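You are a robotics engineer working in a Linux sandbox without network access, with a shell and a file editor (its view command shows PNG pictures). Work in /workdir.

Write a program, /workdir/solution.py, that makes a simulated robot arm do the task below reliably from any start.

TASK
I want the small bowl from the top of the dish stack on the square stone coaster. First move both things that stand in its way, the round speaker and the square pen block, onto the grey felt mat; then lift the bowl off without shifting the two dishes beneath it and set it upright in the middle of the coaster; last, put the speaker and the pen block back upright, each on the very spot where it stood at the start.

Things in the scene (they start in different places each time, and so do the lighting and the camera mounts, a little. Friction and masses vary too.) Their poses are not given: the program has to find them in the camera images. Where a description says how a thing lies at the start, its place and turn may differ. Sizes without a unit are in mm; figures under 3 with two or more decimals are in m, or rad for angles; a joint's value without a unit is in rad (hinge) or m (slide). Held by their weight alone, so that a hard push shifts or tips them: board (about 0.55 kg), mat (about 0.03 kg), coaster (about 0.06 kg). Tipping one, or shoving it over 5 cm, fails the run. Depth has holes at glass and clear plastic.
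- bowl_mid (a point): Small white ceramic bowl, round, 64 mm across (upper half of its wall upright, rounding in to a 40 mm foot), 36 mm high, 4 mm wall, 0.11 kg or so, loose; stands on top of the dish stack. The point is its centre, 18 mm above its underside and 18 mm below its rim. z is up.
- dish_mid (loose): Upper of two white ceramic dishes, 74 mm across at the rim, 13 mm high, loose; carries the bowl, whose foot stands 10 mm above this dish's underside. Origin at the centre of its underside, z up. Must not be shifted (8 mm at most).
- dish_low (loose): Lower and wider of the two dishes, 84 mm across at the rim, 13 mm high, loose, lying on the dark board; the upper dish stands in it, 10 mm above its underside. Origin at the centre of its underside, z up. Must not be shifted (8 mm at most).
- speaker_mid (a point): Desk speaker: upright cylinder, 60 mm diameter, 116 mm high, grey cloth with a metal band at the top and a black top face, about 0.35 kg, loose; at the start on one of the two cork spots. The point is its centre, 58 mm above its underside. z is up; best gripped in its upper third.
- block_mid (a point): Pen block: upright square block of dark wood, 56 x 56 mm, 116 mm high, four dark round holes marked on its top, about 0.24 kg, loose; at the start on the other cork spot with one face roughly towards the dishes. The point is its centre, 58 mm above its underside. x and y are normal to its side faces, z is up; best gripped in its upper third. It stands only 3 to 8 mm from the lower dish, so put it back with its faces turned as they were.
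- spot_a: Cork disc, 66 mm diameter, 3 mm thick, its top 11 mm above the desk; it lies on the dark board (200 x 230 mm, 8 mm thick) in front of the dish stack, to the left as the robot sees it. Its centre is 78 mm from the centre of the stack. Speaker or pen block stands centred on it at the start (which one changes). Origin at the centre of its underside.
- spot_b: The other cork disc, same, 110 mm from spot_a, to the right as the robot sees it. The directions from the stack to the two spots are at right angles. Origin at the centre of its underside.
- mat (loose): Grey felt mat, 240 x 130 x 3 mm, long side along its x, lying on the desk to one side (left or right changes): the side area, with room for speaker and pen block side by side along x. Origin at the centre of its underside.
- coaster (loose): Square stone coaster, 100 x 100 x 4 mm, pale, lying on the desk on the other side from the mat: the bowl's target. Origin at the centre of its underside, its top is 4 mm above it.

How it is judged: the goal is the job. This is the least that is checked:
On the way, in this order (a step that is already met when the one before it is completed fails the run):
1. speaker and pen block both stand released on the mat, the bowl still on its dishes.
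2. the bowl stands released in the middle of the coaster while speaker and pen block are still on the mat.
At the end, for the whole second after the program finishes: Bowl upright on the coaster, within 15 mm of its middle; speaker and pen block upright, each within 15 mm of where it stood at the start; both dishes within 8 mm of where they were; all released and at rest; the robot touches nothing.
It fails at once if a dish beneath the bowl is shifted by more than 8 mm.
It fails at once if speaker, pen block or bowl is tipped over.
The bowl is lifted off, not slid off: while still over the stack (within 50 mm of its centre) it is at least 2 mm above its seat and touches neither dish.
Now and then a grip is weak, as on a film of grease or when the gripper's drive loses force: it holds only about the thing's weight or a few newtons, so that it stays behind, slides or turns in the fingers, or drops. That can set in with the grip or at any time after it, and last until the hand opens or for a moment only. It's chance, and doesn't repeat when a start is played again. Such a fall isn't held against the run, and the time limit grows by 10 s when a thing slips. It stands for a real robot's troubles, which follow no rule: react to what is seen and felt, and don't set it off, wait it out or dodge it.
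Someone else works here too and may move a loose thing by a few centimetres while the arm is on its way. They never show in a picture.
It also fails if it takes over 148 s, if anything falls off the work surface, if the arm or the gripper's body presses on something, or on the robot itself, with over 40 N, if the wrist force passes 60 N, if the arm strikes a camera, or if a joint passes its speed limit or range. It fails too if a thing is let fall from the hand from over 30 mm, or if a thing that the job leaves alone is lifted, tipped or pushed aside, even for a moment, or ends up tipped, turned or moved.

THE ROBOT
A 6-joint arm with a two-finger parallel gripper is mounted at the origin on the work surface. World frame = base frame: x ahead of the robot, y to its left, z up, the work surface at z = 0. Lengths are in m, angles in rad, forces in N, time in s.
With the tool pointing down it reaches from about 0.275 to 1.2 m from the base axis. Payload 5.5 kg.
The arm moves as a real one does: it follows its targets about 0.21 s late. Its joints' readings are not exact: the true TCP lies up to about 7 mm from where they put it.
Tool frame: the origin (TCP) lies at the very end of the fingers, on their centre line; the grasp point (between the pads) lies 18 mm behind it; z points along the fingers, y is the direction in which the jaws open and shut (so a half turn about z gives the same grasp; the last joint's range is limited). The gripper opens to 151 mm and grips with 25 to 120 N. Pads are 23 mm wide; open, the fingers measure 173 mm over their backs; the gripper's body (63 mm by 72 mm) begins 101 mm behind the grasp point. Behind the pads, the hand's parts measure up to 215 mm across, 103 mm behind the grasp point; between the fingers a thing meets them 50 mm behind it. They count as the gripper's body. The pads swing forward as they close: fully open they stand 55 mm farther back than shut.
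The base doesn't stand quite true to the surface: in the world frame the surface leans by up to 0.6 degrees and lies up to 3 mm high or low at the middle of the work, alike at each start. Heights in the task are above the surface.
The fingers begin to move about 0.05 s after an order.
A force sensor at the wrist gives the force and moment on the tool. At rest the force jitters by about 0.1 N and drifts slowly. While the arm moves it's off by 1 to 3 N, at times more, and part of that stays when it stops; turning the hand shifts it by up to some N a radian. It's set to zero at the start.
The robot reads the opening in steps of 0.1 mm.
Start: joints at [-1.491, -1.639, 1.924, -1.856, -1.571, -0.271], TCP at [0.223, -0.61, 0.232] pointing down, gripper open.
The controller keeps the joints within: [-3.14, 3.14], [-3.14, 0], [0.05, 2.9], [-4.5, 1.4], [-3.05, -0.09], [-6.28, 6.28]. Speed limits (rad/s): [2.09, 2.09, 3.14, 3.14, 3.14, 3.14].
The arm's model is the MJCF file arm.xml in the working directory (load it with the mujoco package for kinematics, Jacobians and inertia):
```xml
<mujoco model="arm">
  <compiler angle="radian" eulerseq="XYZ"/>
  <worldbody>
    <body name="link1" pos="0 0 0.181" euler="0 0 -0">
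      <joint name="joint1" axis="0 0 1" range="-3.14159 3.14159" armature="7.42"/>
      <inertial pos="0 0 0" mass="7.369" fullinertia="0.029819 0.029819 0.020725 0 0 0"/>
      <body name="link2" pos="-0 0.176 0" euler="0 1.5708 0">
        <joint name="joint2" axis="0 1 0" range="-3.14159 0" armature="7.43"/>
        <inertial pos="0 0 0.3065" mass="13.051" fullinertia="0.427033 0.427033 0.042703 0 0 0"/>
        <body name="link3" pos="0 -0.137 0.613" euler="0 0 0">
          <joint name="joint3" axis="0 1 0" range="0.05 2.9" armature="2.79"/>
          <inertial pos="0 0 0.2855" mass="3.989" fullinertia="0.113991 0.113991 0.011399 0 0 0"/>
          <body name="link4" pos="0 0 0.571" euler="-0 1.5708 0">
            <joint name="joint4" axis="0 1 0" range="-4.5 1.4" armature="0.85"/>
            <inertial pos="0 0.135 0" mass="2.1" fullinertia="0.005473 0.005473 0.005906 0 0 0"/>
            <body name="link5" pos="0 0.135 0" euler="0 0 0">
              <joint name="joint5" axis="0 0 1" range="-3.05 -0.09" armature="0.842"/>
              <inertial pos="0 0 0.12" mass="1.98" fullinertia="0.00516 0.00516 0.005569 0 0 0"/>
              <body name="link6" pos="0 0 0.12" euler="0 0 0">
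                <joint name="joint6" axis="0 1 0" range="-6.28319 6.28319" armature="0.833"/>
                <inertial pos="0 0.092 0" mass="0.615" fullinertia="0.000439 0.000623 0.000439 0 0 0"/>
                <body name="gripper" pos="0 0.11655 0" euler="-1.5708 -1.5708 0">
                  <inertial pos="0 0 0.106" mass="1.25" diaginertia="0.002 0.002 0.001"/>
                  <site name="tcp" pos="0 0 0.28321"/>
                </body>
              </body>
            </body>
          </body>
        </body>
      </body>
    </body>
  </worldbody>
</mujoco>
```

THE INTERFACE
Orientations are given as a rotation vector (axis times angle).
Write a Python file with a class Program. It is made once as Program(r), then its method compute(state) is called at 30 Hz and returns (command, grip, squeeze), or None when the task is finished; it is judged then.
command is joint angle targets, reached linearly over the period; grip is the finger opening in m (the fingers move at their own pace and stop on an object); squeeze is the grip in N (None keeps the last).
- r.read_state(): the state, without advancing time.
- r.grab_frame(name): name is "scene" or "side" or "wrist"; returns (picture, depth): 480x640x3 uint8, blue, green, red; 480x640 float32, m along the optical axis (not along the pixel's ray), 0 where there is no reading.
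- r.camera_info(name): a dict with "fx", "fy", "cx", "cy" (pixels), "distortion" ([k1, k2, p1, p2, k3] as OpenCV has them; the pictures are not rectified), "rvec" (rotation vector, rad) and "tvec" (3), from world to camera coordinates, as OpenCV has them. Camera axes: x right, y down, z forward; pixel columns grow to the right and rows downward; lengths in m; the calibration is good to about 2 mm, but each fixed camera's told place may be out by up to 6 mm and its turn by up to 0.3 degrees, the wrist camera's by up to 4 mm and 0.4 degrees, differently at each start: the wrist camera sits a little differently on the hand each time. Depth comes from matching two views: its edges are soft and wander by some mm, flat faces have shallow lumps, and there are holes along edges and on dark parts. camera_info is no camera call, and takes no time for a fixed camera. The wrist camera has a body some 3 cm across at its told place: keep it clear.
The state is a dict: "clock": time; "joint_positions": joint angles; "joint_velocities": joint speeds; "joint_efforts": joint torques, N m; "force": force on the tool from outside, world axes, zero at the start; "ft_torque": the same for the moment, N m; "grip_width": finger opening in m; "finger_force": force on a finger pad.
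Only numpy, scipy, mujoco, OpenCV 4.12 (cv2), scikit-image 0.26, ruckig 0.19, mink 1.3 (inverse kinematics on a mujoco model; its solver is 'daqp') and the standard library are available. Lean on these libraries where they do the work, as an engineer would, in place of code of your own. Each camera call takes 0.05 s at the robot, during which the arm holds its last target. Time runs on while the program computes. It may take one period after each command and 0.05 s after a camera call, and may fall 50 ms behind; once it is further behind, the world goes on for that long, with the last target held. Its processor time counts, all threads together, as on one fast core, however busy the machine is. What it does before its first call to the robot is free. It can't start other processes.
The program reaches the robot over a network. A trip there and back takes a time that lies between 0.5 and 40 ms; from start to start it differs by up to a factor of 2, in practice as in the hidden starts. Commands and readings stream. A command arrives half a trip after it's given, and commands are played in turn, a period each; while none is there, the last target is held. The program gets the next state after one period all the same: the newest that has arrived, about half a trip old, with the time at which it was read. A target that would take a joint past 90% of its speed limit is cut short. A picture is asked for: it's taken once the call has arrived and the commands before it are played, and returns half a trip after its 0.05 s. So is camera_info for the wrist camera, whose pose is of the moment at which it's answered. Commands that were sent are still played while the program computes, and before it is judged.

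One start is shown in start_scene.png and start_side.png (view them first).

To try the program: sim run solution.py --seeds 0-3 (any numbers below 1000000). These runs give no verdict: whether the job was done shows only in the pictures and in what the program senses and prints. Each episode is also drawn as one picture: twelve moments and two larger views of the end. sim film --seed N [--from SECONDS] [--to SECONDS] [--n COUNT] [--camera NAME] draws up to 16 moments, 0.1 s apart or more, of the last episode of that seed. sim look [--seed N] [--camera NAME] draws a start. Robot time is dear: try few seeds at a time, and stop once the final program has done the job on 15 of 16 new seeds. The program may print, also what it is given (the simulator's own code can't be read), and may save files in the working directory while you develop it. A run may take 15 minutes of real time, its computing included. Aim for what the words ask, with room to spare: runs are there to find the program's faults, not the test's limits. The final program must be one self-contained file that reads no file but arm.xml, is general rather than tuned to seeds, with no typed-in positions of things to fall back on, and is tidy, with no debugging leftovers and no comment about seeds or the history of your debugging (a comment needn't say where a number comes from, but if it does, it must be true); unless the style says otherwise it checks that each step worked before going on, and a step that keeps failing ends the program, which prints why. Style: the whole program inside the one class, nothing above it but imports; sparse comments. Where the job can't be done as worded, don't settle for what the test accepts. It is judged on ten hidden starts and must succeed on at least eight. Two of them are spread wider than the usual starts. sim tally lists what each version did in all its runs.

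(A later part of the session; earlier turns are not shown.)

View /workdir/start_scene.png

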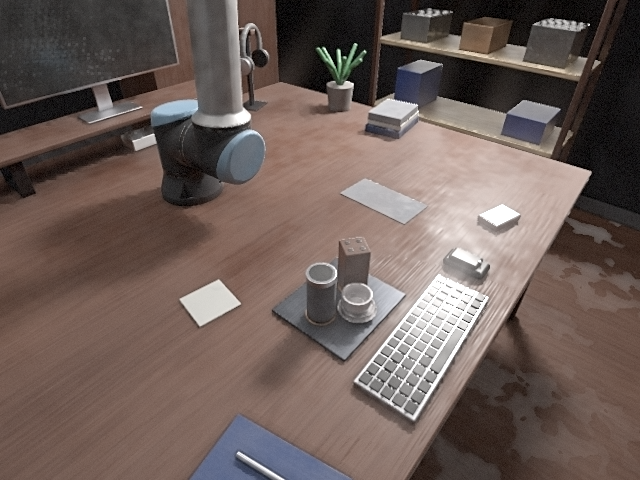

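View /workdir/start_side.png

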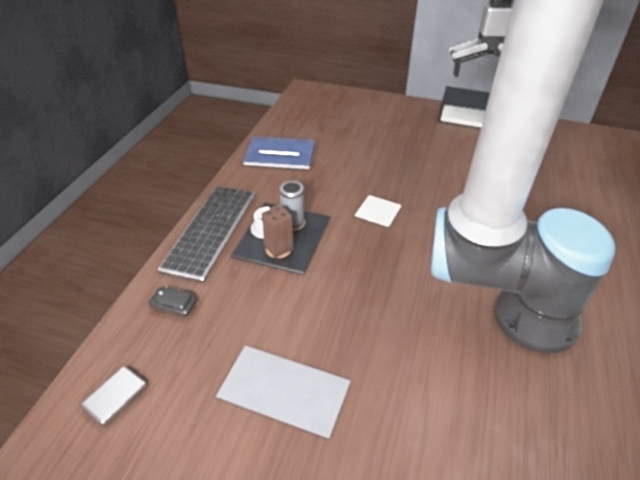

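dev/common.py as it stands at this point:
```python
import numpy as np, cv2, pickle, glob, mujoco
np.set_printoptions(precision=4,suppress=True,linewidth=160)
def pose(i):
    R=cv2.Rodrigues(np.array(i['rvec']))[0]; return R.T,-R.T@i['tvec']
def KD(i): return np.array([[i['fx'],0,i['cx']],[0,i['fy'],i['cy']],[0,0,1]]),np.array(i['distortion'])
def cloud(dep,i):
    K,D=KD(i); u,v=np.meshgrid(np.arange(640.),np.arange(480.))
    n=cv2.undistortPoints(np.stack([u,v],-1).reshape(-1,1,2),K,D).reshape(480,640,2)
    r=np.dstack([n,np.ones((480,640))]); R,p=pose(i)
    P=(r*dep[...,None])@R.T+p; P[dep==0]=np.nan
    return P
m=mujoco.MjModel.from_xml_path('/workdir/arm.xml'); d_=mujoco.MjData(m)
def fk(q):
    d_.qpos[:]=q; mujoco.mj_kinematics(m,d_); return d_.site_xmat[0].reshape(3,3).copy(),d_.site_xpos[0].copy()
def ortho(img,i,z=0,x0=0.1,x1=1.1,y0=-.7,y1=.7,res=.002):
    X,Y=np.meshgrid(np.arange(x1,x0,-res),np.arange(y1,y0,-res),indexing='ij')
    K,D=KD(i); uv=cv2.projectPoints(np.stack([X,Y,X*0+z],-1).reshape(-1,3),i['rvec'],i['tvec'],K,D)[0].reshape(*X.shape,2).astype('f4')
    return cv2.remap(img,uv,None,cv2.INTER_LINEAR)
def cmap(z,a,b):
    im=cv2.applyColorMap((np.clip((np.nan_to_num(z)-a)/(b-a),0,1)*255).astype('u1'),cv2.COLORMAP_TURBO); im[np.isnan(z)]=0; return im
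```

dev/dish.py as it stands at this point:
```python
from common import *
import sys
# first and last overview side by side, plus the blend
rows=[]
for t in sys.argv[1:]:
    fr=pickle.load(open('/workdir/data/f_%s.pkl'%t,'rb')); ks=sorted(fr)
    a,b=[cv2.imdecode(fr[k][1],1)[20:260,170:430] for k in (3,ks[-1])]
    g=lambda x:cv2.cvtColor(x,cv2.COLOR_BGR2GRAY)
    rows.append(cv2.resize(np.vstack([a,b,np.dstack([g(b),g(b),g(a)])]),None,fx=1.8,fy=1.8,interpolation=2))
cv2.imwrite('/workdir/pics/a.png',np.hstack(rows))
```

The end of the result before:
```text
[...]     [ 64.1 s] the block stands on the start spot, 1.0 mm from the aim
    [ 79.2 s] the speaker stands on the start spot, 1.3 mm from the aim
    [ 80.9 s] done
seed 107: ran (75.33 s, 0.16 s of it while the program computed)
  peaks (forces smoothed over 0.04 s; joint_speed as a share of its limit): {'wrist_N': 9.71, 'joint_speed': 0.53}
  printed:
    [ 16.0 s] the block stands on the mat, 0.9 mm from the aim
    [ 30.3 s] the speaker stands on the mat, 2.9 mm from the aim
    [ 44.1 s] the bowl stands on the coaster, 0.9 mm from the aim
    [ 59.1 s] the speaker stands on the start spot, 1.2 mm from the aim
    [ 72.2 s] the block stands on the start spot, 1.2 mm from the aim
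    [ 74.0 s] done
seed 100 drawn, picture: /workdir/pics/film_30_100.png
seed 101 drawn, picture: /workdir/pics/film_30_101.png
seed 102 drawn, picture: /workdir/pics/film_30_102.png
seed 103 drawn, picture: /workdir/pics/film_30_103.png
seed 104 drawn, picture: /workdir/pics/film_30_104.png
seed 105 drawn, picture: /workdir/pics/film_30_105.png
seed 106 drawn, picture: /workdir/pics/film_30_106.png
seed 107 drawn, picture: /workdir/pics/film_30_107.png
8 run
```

```bash
cd /workdir; sim run solution.py --seeds 108-115
```

```text
seed 108: ran (72.74 s, 0.13 s of it while the program computed)
  peaks (forces smoothed over 0.04 s; joint_speed as a share of its limit): {'wrist_N': 10.41, 'joint_speed': 0.63}; upsets: ['mat was moved 27 mm at 5.2 s']
  printed:
    [ 15.2 s] the block stands on the mat, 1.0 mm from the aim
    [ 29.4 s] the speaker stands on the mat, 0.8 mm from the aim
    [ 43.7 s] the bowl stands on the coaster, 0.1 mm from the aim
    [ 57.8 s] the speaker stands on the start spot, 1.2 mm from the aim
    [ 69.6 s] the block stands on the start spot, 0.4 mm from the aim
    [ 71.4 s] done
seed 109: ran (76.97 s, 0.08 s of it while the program computed)
  peaks (forces smoothed over 0.04 s; joint_speed as a share of its limit): {'wrist_N': 7.59, 'joint_speed': 0.49}
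  printed:
    [ 16.5 s] the block stands on the mat, 0.8 mm from the aim
    [ 31.8 s] the speaker stands on the mat, 0.5 mm from the aim
    [ 45.5 s] the bowl stands on the coaster, 0.6 mm from the aim
    [ 60.4 s] the speaker stands on the start spot, 1.2 mm from the aim
    [ 73.9 s] the block stands on the start spot, 0.5 mm from the aim
    [ 75.6 s] done
seed 110: ran (83.53 s, 0.22 s of it while the program computed)
  peaks (forces smoothed over 0.04 s; joint_speed as a share of its limit): {'wrist_N': 8.84, 'joint_speed': 0.51}
  printed:
    [ 15.2 s] the block stands on the mat, 0.6 mm from the aim
    [ 29.6 s] the speaker stands on the mat, 1.8 mm from the aim
    [ 38.9 s] the grip on the bowl is failing
    [ 43.9 s] the bowl is not in place on the coaster
    [ 53.5 s] the bowl stands on the coaster, 0.5 mm from the aim
    [ 68.6 s] the speaker stands on the start spot, 1.0 mm from the aim
    [ 80.5 s] the block stands on the start spot, 1.3 mm from the aim
    [ 82.2 s] done
seed 111: ran (79.81 s, 0.1 s of it while the program computed)
  peaks (forces smoothed over 0.04 s; joint_speed as a share of its limit): {'wrist_N': 9.72, 'joint_speed': 0.47}
  printed:
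    [ 15.7 s] the speaker stands on the mat, 0.8 mm from the aim
    [ 29.2 s] the block stands on the mat, 0.8 mm from the aim
    [ 35.1 s] the grip on the bowl is failing
    [ 38.6 s] the bowl is not in place on the coaster
    [ 51.2 s] the bowl stands on the coaster, 0.8 mm from the aim
    [ 64.7 s] the block stands on the start spot, 0.5 mm from the aim
    [ 76.5 s] the speaker stands on the start spot, 0.4 mm from the aim
    [ 78.4 s] done
seed 112: ran (75.5 s, 0.13 s of it while the program computed)
  peaks (forces smoothed over 0.04 s; joint_speed as a share of its limit): {'wrist_N': 6.89, 'joint_speed': 0.6}
  printed:
    [ 15.9 s] the block stands on the mat, 1.5 mm from the aim
    [ 30.6 s] the speaker stands on the mat, 0.5 mm from the aim
    [ 45.6 s] the bowl stands on the coaster, 0.7 mm from the aim
    [ 60.0 s] the speaker stands on the start spot, 0.9 mm from the aim
    [ 72.4 s] the block stands on the start spot, 0.2 mm from the aim
    [ 74.1 s] done
seed 113: ran (73.76 s, 0.14 s of it while the program computed)
  peaks (forces smoothed over 0.04 s; joint_speed as a share of its limit): {'wrist_N': 9.51, 'joint_speed': 0.56}
  printed:
    [ 15.1 s] the block stands on the mat, 1.4 mm from the aim
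    [ 28.6 s] the speaker stands on the mat, 2.9 mm from the aim
    [ 44.5 s] the bowl stands on the coaster, 0.4 mm from the aim
    [ 58.7 s] the speaker stands on the start spot, 2.2 mm from the aim
    [ 70.7 s] the block stands on the start spot, 0.4 mm from the aim
    [ 72.4 s] done
seed 114: ran (69.59 s, 0.15 s of it while the program computed)
  peaks (forces smoothed over 0.04 s; joint_speed as a share of its limit): {'wrist_N': 9.38, 'joint_speed': 0.61}
  printed:
    [ 15.0 s] the block stands on the mat, 1.1 mm from the aim
    [ 27.8 s] the speaker stands on the mat, 1.1 mm from the aim
    [ 42.3 s] the bowl stands on the coaster, 0.2 mm from the aim
    [ 55.1 s] the speaker stands on the start spot, 1.9 mm from the aim
    [ 66.5 s] the block stands on the start spot, 0.3 mm from the aim
    [ 68.2 s] done
seed 115: ran (76.54 s, 0.16 s of it while the program computed)
  peaks (forces smoothed over 0.04 s; joint_speed as a share of its limit): {'wrist_N': 8.14, 'joint_speed': 0.49}
  printed:
    [ 16.2 s] the block stands on the mat, 0.8 mm from the aim
    [ 31.3 s] the speaker stands on the mat, 1.5 mm from the aim
    [ 45.2 s] the bowl stands on the coaster, 1.0 mm from the aim
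    [ 60.5 s] the speaker stands on the start spot, 1.1 mm from the aim
    [ 73.4 s] the block stands on the start spot, 1.5 mm from the aim
    [ 75.2 s] done
seed 108 drawn, picture: /workdir/pics/film_38_108.png
seed 109 drawn, picture: /workdir/pics/film_38_109.png
seed 110 drawn, picture: /workdir/pics/film_38_110.png
seed 111 drawn, picture: /workdir/pics/film_38_111.png
seed 112 drawn, picture: /workdir/pics/film_38_112.png
seed 113 drawn, picture: /workdir/pics/film_38_113.png
seed 114 drawn, picture: /workdir/pics/film_38_114.png
seed 115 drawn, picture: /workdir/pics/film_38_115.png
8 run
```

```bash
cd /workdir; sim film --seed 110 --from 37.6 --to 42.1 --n 16 --camera wrist; sim film --seed 111 --from 33.6 --to 37.4 --n 16 --camera wrist; sim tally
```

```text
picture: /workdir/pics/part_1_110.png
picture: /workdir/pics/part_2_111.png
version 1, dev/probe0.py: 2 runs, on seeds 0-1; peak wrist force 0 N, highest fall 0 mm, largest shift of a thing to be left alone 0 mm
version 2, dev/probe1.py: 2 runs, on seeds 2-3; peak wrist force 1 N, highest fall 0 mm, largest shift of a thing to be left alone 0 mm
version 3, dev/logged.py: 2 runs, on seeds 0-1; peak wrist force 11 N, highest fall 0 mm, largest shift of a thing to be left alone 43 mm
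version 4, dev/logged.py: 4 runs, on seeds 2-5; peak wrist force 10 N, highest fall 0 mm, largest shift of a thing to be left alone 2 mm
version 5, dev/logged.py: 4 runs, on seeds 6,8,11,18; peak wrist force 11 N, highest fall 0 mm, largest shift of a thing to be left alone 2 mm
version 6, dev/slip.py: 4 runs, on seeds 7,9-10,13; peak wrist force 11 N, highest fall 14 mm, largest shift of a thing to be left alone 2 mm
version 7, dev/slip.py: 4 runs, on seeds 14-15,20,27; peak wrist force 33 N, highest fall 12 mm, largest shift of a thing to be left alone 6 mm
version 8, solution.py as it stands: 16 runs, on seeds 100-115; peak wrist force 12 N, highest fall 0 mm, largest shift of a thing to be left alone 2 mm
```

View /workdir/pics/part_1_110.png

View /workdir/pics/part_2_111.png

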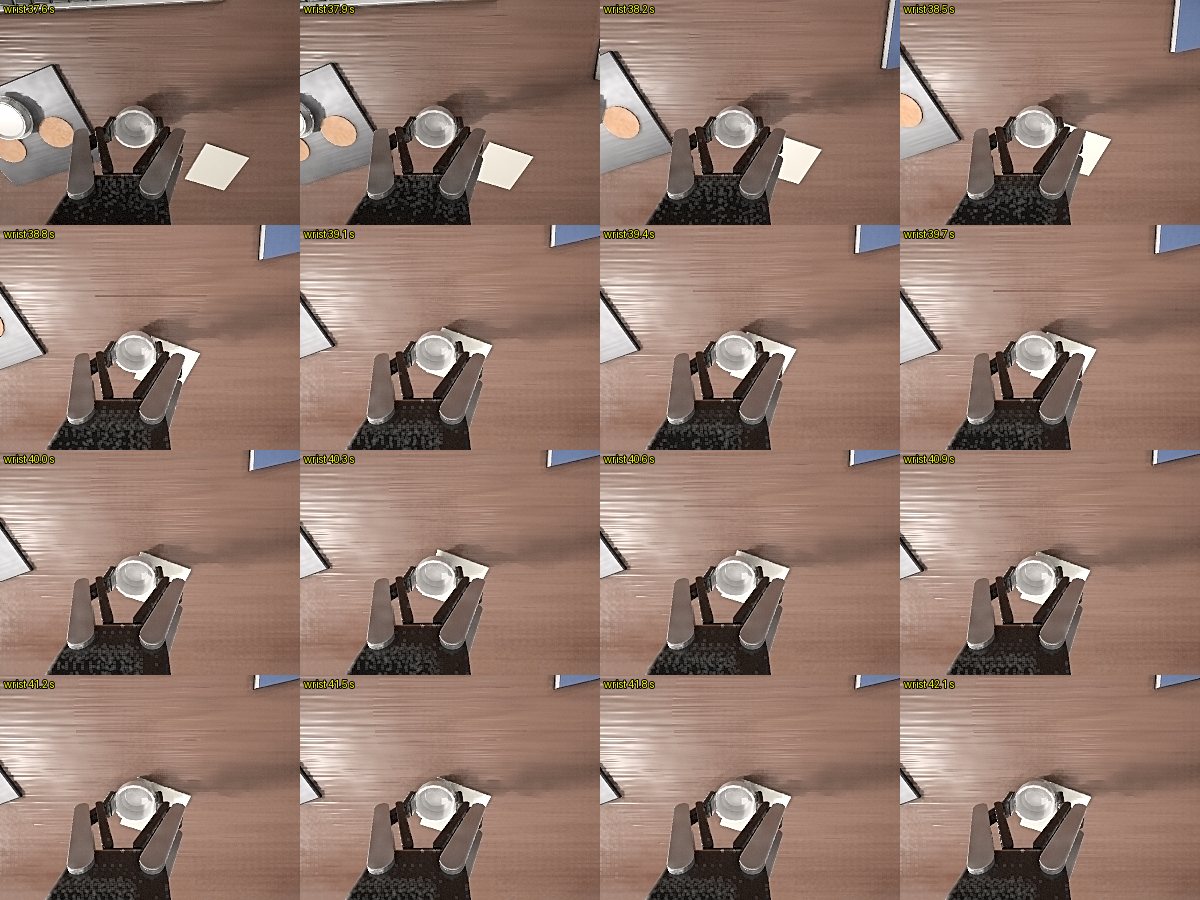

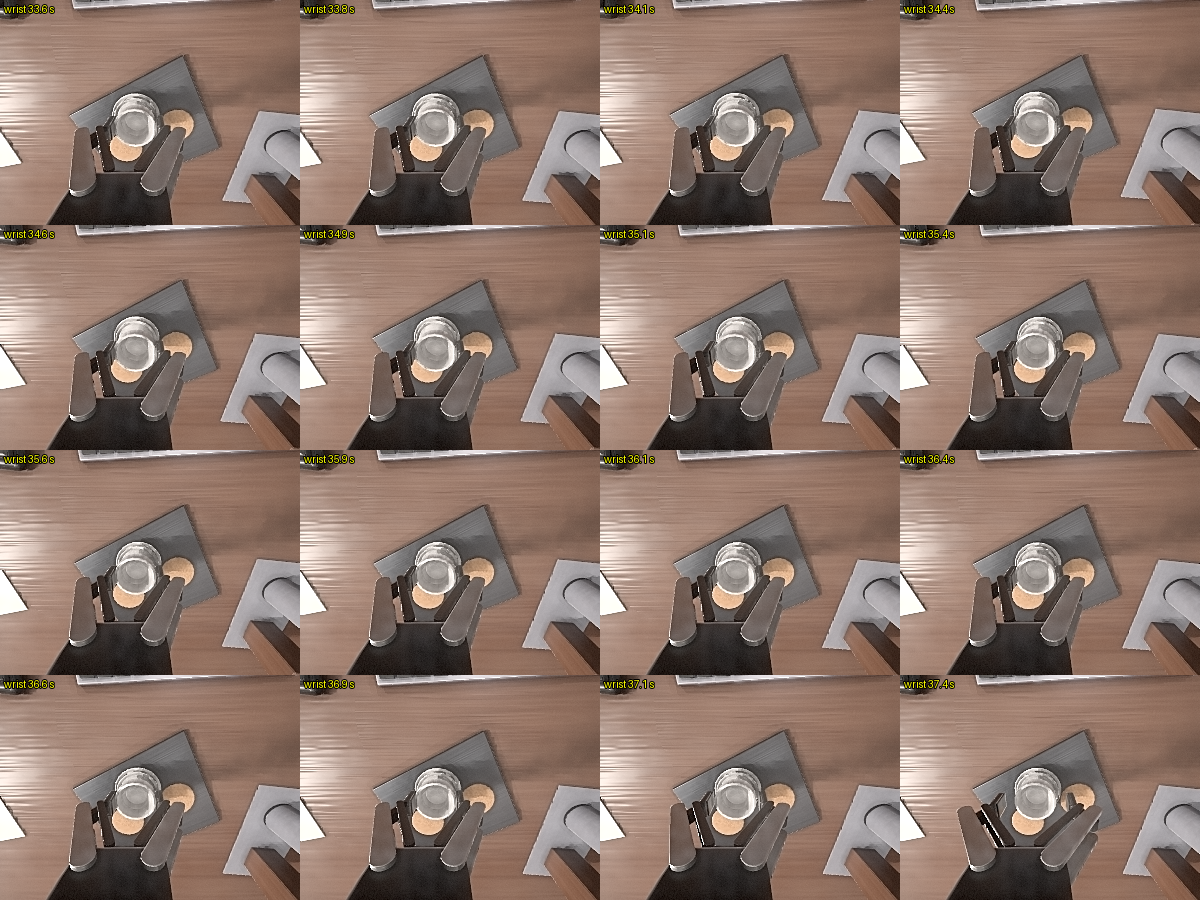

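```bash
cd /workdir; python dev/mk.py; sim run dev/logged.py --seeds 110-111 | tee /tmp/o; for t in $(grep -o 'log [0-9]*' /tmp/o | cut -d' ' -f2); do awk '$1>32 && $1<46' data/r_$t.txt | cut -c1-150; done; cd dev; python - <<'E'
from common import *
for f in sorted(glob.glob('/workdir/data/r_*.pkl')):
    _,log=pickle.load(open(f,'rb'))
    a=np.array([(s['finger_force'],s['grip_width']) for (s,p,g),(_,_,g0) in zip(log[9:],log) if abs(g-.044)<1e-6 and abs(g0-.044)<1e-6])
    print(f[-14:],a.min(0),a.max(0))
E
```

```text
seed 110: ran (73.88 s, 0.07 s of it while the program computed)
  peaks (forces smoothed over 0.04 s; joint_speed as a share of its limit): {'wrist_N': 9.15, 'joint_speed': 0.51}
  printed:
    [ 15.1 s] the block stands on the mat, 0.5 mm from the aim
    [ 29.2 s] the speaker stands on the mat, 0.3 mm from the aim
    [ 43.9 s] the bowl stands on the coaster, 0.7 mm from the aim
    [ 59.0 s] the speaker stands on the start spot, 1.0 mm from the aim
    [ 70.8 s] the block stands on the start spot, 1.1 mm from the aim
    [ 72.5 s] done
    log 9702573475
seed 111: ran (71.57 s, 0.2 s of it while the program computed)
  peaks (forces smoothed over 0.04 s; joint_speed as a share of its limit): {'wrist_N': 9.02, 'joint_speed': 0.47}
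  printed:
    [ 15.8 s] the speaker stands on the mat, 0.9 mm from the aim
    [ 29.3 s] the block stands on the mat, 1.2 mm from the aim
    [ 43.0 s] the bowl stands on the coaster, 0.3 mm from the aim
    [ 56.4 s] the block stands on the start spot, 1.2 mm from the aim
    [ 68.2 s] the speaker stands on the start spot, 0.2 mm from the aim
    [ 70.2 s] done
    log 9686630850
seed 110 drawn, picture: /workdir/pics/film_40_110.png
seed 111 drawn, picture: /workdir/pics/film_40_111.png
2 run
 32.90 f53 bowl [621.3 121.6  65.3] yaw 0.0 lean [0. 0.] ag 0.81 cov 0.94 h 63.4 inhand [  0.   -1.  -27.8] w 94.0 ff 0.0
 33.80 f54 bowl [621.9 120.4  65.2] yaw 0.0 lean [0. 0.] ag 0.90 cov 0.74 h 63.4 inhand [  0.1   0.2 -27.6] w 63.2 ff 41.9
 34.49 f55 held? True n 2541 p75 1.2
 34.59 f57 held? True n 2547 p75 1.2
 34.59 f57 bowl [621.4 120.5  76.2] yaw 0.0 lean [0. 0.] ag 0.89 cov 0.74 h 74.4 inhand [  0.1   0.1 -27.6] w 63.2 ff 43.1
 34.59 f57 coaster NOT SEEN
 34.86 f58 held? True n 2541 p75 1.2
 35.09 f59 held? True n 2539 p75 1.2
 35.32 f60 held? True n 2540 p75 1.1
 35.55 f61 held? True n 2546 p75 1.2
 35.78 f62 held? True n 2537 p75 1.2
 36.01 f63 held? True n 2548 p75 1.2
 36.24 f64 held? True n 2532 p75 1.2
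 36.47 f65 held? True n 2539 p75 1.2
 36.70 f66 held? True n 2543 p75 1.2
 36.93 f67 held? True n 2544 p75 1.2
 37.16 f68 held? True n 2547 p75 1.2
 37.39 f69 held? True n 2545 p75 1.2
 37.62 f70 held? True n 2549 p75 1.2
 37.86 f71 held? True n 2544 p75 1.2
 38.09 f72 held? True n 2536 p75 1.2
 38.32 f73 held? True n 2540 p75 1.2
 38.55 f74 held? True n 2543 p75 1.2
 38.78 f75 held? True n 2541 p75 1.2
 39.01 f76 held? True n 2549 p75 1.2
 39.24 f77 held? True n 2546 p75 1.2
 39.53 f79 held? True n 2543 p75 1.2
 39.53 f79 bowl [ 499.6 -267.6   61.2] yaw 0.0 lean [0. 0.] ag 0.92 cov 0.75 h 61.4 inhand [  0.1   0.1 -27.6] w 63.2 ff 43.1
 39.53 f79 coaster [ 496.9 -267.8    3.8] yaw -21.5 ag 0.99 cov 0.39
 43.86 f80 bowl [ 496.1 -269.    38.6] yaw 0.0 lean [0. 0.] ag 0.76 cov 0.86 h 39.0 inhand [ -0.6   0.8 126. ] w 94.0 ff 0.0
 43.86 f80 coaster [ 495.4 -269.     3.6] yaw -20.6 ag 0.98 cov 0.52
 43.86 f80 ## the bowl stands on the coaster, 0.7 mm from the aim
 32.98 f53 bowl [617.   51.3  65.2] yaw 0.0 lean [0. 0.] ag 0.86 cov 0.92 h 63.0 inhand [ -0.1  -0.2 -27.3] w 94.0 ff 0.0
 33.88 f54 bowl [617.7  50.7  65.2] yaw 0.0 lean [0. 0.] ag 0.89 cov 0.75 h 63.1 inhand [  0.    0.3 -27.1] w 63.3 ff 41.9
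 34.58 f55 held? True n 2539 p75 1.2
 34.67 f57 held? True n 2559 p75 1.2
 34.67 f57 bowl [617.   50.8  76.1] yaw 0.0 lean [0. 0.] ag 0.89 cov 0.74 h 74.0 inhand [ -0.1   0.3 -27. ] w 63.3 ff 43.1
 34.67 f57 coaster NOT SEEN
 34.92 f58 held? True n 2556 p75 1.2
 35.15 f59 held? True n 2551 p75 1.2
 35.38 f60 held? True n 2564 p75 1.2
 35.62 f61 held? True n 2558 p75 1.2
 35.85 f62 held? True n 2548 p75 1.2
 36.08 f63 held? True n 2556 p75 1.1
 36.30 f64 held? True n 2551 p75 1.2
 36.52 f65 held? True n 2550 p75 1.2
 36.75 f66 held? True n 2545 p75 1.2
 36.98 f67 held? True n 2560 p75 1.2
 37.22 f68 held? True n 2559 p75 1.1
 37.45 f69 held? True n 2554 p75 1.1
 37.67 f70 held? True n 2557 p75 1.1
 37.90 f71 held? True n 2555 p75 1.2
 38.12 f72 held? True n 2550 p75 1.2
 38.35 f73 held? True n 2551 p75 1.2
 38.75 f75 held? True n 2554 p75 1.2
 38.75 f75 bowl [539.3 363.6  61.4] yaw 0.0 lean [0. 0.] ag 0.90 cov 0.75 h 57.7 inhand [  0.    0.3 -27. ] w 63.3 ff 43.1
 38.75 f75 coaster [541.8 368.8   7.8] yaw 12.6 ag 0.99 cov 0.43
 42.97 f76 bowl [542.  368.9  43. ] yaw 0.0 lean [0. 0.] ag 0.69 cov 0.86 h 38.6 inhand [  0.3   0.7 121.5] w 94.0 ff 0.0
 42.97 f76 coaster [541.8 368.8   8.4] yaw 12.4 ag 0.99 cov 0.53
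 42.97 f76 ## the bowl stands on the coaster, 0.3 mm from the aim
 45.46 f77 block [ 437.4 -224.4  119.4] yaw -3.9 lean [0. 0.] ag 0.93 cov 0.96 h 118.6 inhand [-0.   0.  45.6] w 86.1 ff 0.0
7002412810.pkl [53.1059  0.0608] [53.976  0.061]
7009756589.pkl [51.8286  0.0616] [54.2909  0.0617]
7011484910.pkl [52.0055  0.0619] [54.1742  0.062 ]
7048736473.pkl [52.1838  0.0614] [54.0559  0.0614]
7309167105.pkl [52.2639  0.0625] [54.2898  0.0625]
7356933500.pkl [51.8388  0.0614] [54.0396  0.0614]
7373410741.pkl [51.4829  0.0628] [54.4239  0.0629]
7378401048.pkl [51.3599  0.0628] [54.235   0.0629]
7633249960.pkl [51.4332  0.0619] [53.5639  0.062 ]
7650969633.pkl [52.     0.061] [53.9391  0.061 ]
7672467968.pkl [51.5395  0.0619] [53.5333  0.0619]
7731909059.pkl [28.8635  0.0636] [36.5211  0.0638]
8209778773.pkl [0.     0.0603] [54.2308  0.0645]
8211098315.pkl [0.     0.0607] [54.3191  0.0651]
8224044230.pkl [51.7537  0.061 ] [53.9753  0.0629]
8226236764.pkl [51.9389  0.0617] [54.2633  0.0628]
9686630850.pkl [41.8088  0.0633] [43.5097  0.0633]
9702573475.pkl [41.8288  0.0632] [43.588   0.0632]
```

```bash
cd /workdir; python - <<'E'
import cv2,numpy as np,glob
ims=[]
for s in range(100,116):
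    f=glob.glob('pics/film_3[08]_%d.png'%s)[0]; im=cv2.imread(f); c=im[675:975,:600].copy(); c=cv2.resize(c,(500,250),interpolation=cv2.INTER_AREA)
    d=cv2.resize(im[760:1125,700:1100],(274,250),interpolation=cv2.INTER_AREA); c=np.hstack([c,d]); cv2.putText(c,str(s),(5,240),0,.7,(0,255,255),2); ims.append(c)
ims+=[ims[0]*0]*2
cv2.imwrite('pics/a.png',np.vstack([np.hstack(ims[i:i+3]) for i in range(0,18,3)]))
E
rm -rf data __pycache__; sim tally | tail -2; grep -n -i -E "seed|debug|open\(" solution.py; sed -n 328,400p solution.py
```

View /workdir/pics/a.png

```text
version 8, solution.py as it stands: 16 runs, on seeds 100-115; peak wrist force 12 N, highest fall 0 mm, largest shift of a thing to be left alone 2 mm
version 9, dev/logged.py: 2 runs, on seeds 110-111; peak wrist force 9 N, highest fall 0 mm, largest shift of a thing to be left alone 1 mm
        goal = self.goal(name, place, offset)
        thing = self.things[name]
        above = np.r_[self.pose[:4], goal.lean]
        if name == "block":
            above[3] = goal.yaw - self.hold.turn
        above[:2] += (goal.at - thing.at - (self.rotation(above) - self.rotation(self.pose)) @ self.hold.top)[:2]
        yield from self.lower(above, thing.height - goal.height)

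    def lower(self, above, gap):
        if np.linalg.norm(above[:2] - self.pose[:2]) > 0.001:
            yield from self.move(above, 0.08)
        contact = above[2] - gap
        close = np.r_[above[:2], min(contact + 0.0015, above[2]), above[3:]]
        if (yield from self.move(close, 0.022, self.force_guard(4.0))):
            yield from self.settle()
            past = np.r_[close[:2], contact - 0.002, close[3:]]
            yield from self.move(past, 0.005, self.force_guard(1.5))
        yield from self.wait(0.15)

    def recover(self, name):
        """Stands a slipping thing on the nearest flat ground, ready to be gripped anew."""
        self.say(f"the grip on the {name} is failing")
        yield from self.settle(0.001)
        seen = self.locate(self.look(), name, self.pose[:2], 0.05)
        if not seen or self.state["grip_width"] < self.WIDTH[name] - 0.008:
            return
        thing = self.things[name]
        foot = (thing.at - self.HEIGHT[name] * thing.axis)[:2]
        bottom = (thing.height - self.HEIGHT[name] * thing.axis[2]
                  - self.WIDTH[name] / 2 * np.linalg.norm(thing.axis[:2]))
        if bottom - self.ground(name, foot)[1] < 0.002:
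            yield from self.move(self.pose + np.r_[foot - thing.at[:2], 0, 0, 0, 0], 0.05)
            yield from self.settle(0.001)
            return
        even = [p for p in [foot, *self.route] if np.ptp(self.ground(name, p)) < 0.004]
        spot = min(even or [foot], key=lambda p: np.linalg.norm(p - foot))
        yield from self.lower(self.pose + np.r_[spot - foot, 0, 0, 0, 0], bottom - self.ground(name, spot)[1])

    def ground(self, name, at):
        """Lowest and highest support under a thing standing at this place."""
        if name == "bowl" and np.linalg.norm(at - self.stack) < 0.075:
            seated = np.linalg.norm(at - self.stack) < 0.004
            return (self.LEVEL["seat"] if seated else self.LEVEL["board"]), self.LEVEL["seat"]
        discs = [(self.LEVEL["cork"], np.linalg.norm(at - cork) - self.CORK_RADIUS) for cork in self.corks]
        plates = [(self.LEVEL[kind], self.edge_distance(kind, *(at - flat.at[:2]), flat.yaw))
                  for kind, flat in self.flats.items()]
        return tuple(max([level for level, distance in discs + plates if distance < margin] + [0.0])
                     for margin in (-0.012, self.RADIUS[name]))

    def release(self, name):
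        if self.hold:
            self.things[name].at = self.pose[:3] + self.rotation(self.pose) @ self.hold.top
            self.things[name].yaw = self.pose[3] + self.hold.turn
        self.hold = None
        self.grip = self.state["grip_width"]
        yield from self.move_fingers(max(self.grip, self.WIDTH[name] + 0.006), 0.05)
        yield from self.move_fingers(self.WIDTH[name] + self.JAW_PLAY, 0.15)
        yield from self.wait(0.1)
        back = -self.rotation(self.pose)[:, 2]
        yield from self.move(self.pose + np.r_[back * (self.TRAVEL_Z - self.pose[2]), 0, 0, 0], 0.25)
        if self.pose[4:].any():
            yield from self.move(np.r_[self.pose[:4], 0, 0], 0.25)
        yield from self.settle()

    def over_stack(self, name):
        return name == "bowl" and np.linalg.norm(self.things[name].at[:2] - self.stack) < 0.06

    def obstacles(self, name, height=0.0):
        """Discs round the other things that are at least this high."""
        discs = [(t.at[:2], self.RADIUS[n], self.HEIGHT[n]) for n, t in self.things.items() if n != name]
        if not self.over_stack(name):
            discs.append((self.stack, self.RADIUS["dishes"], self.HEIGHT["bowl"]))
        return [(centre, radius) for centre, radius, top in discs if top >= height]
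```

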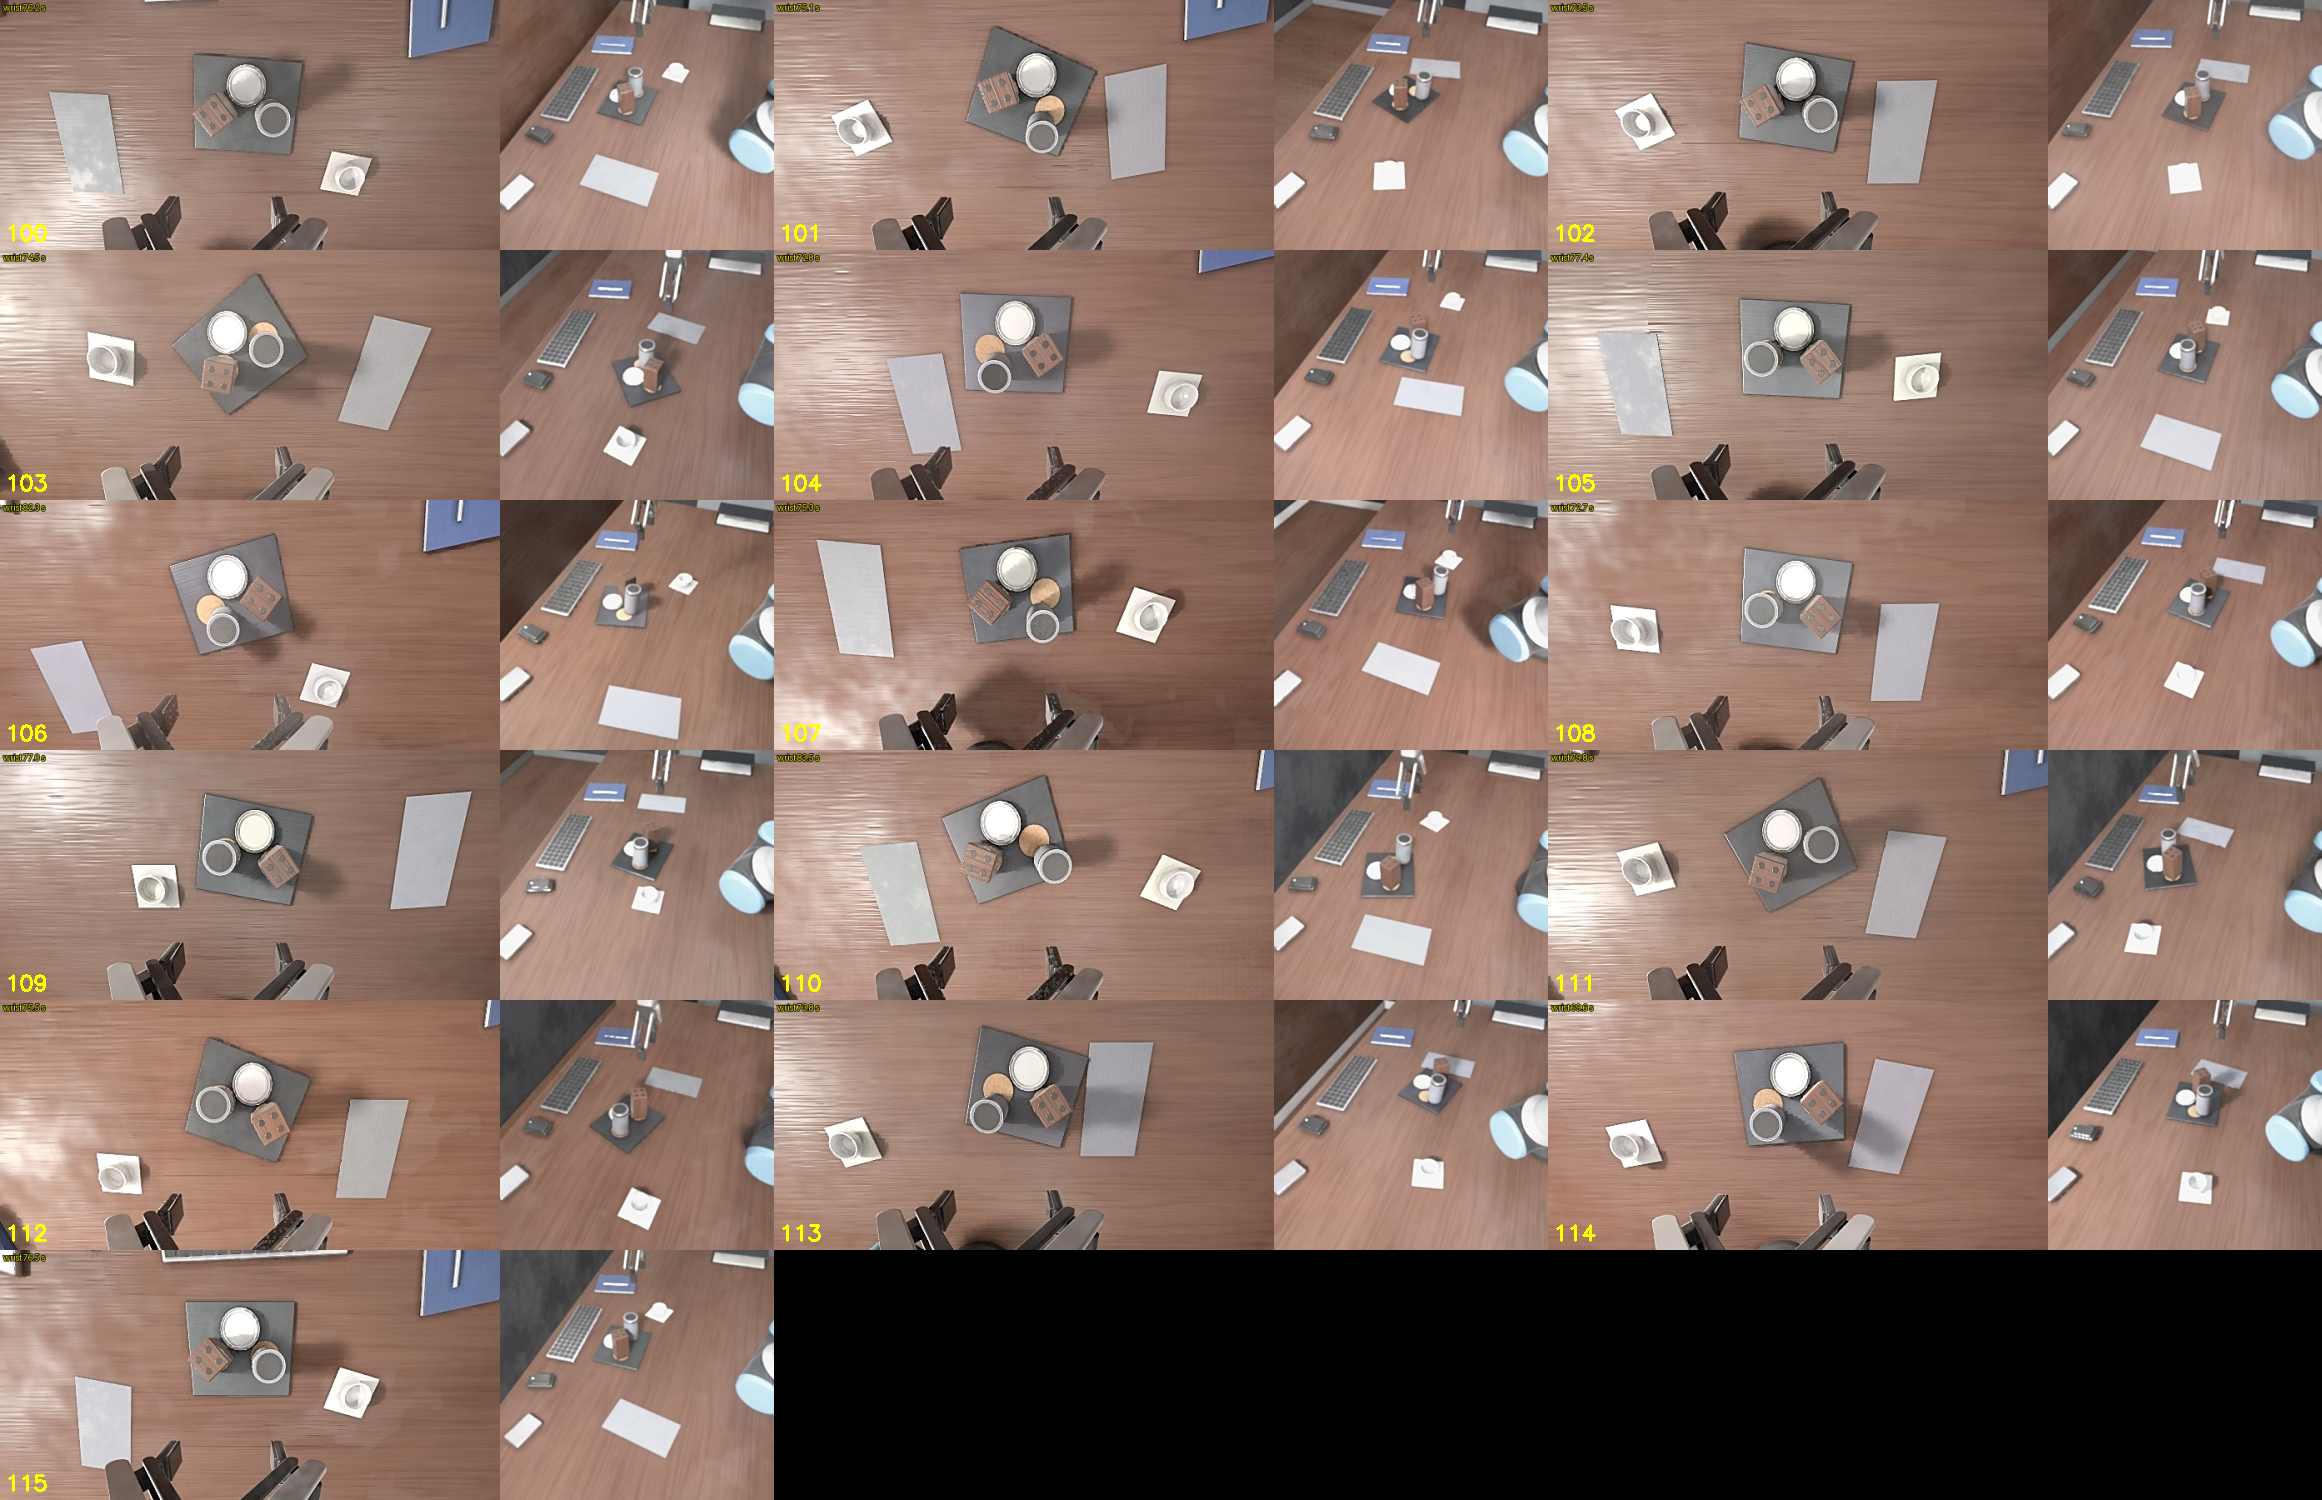

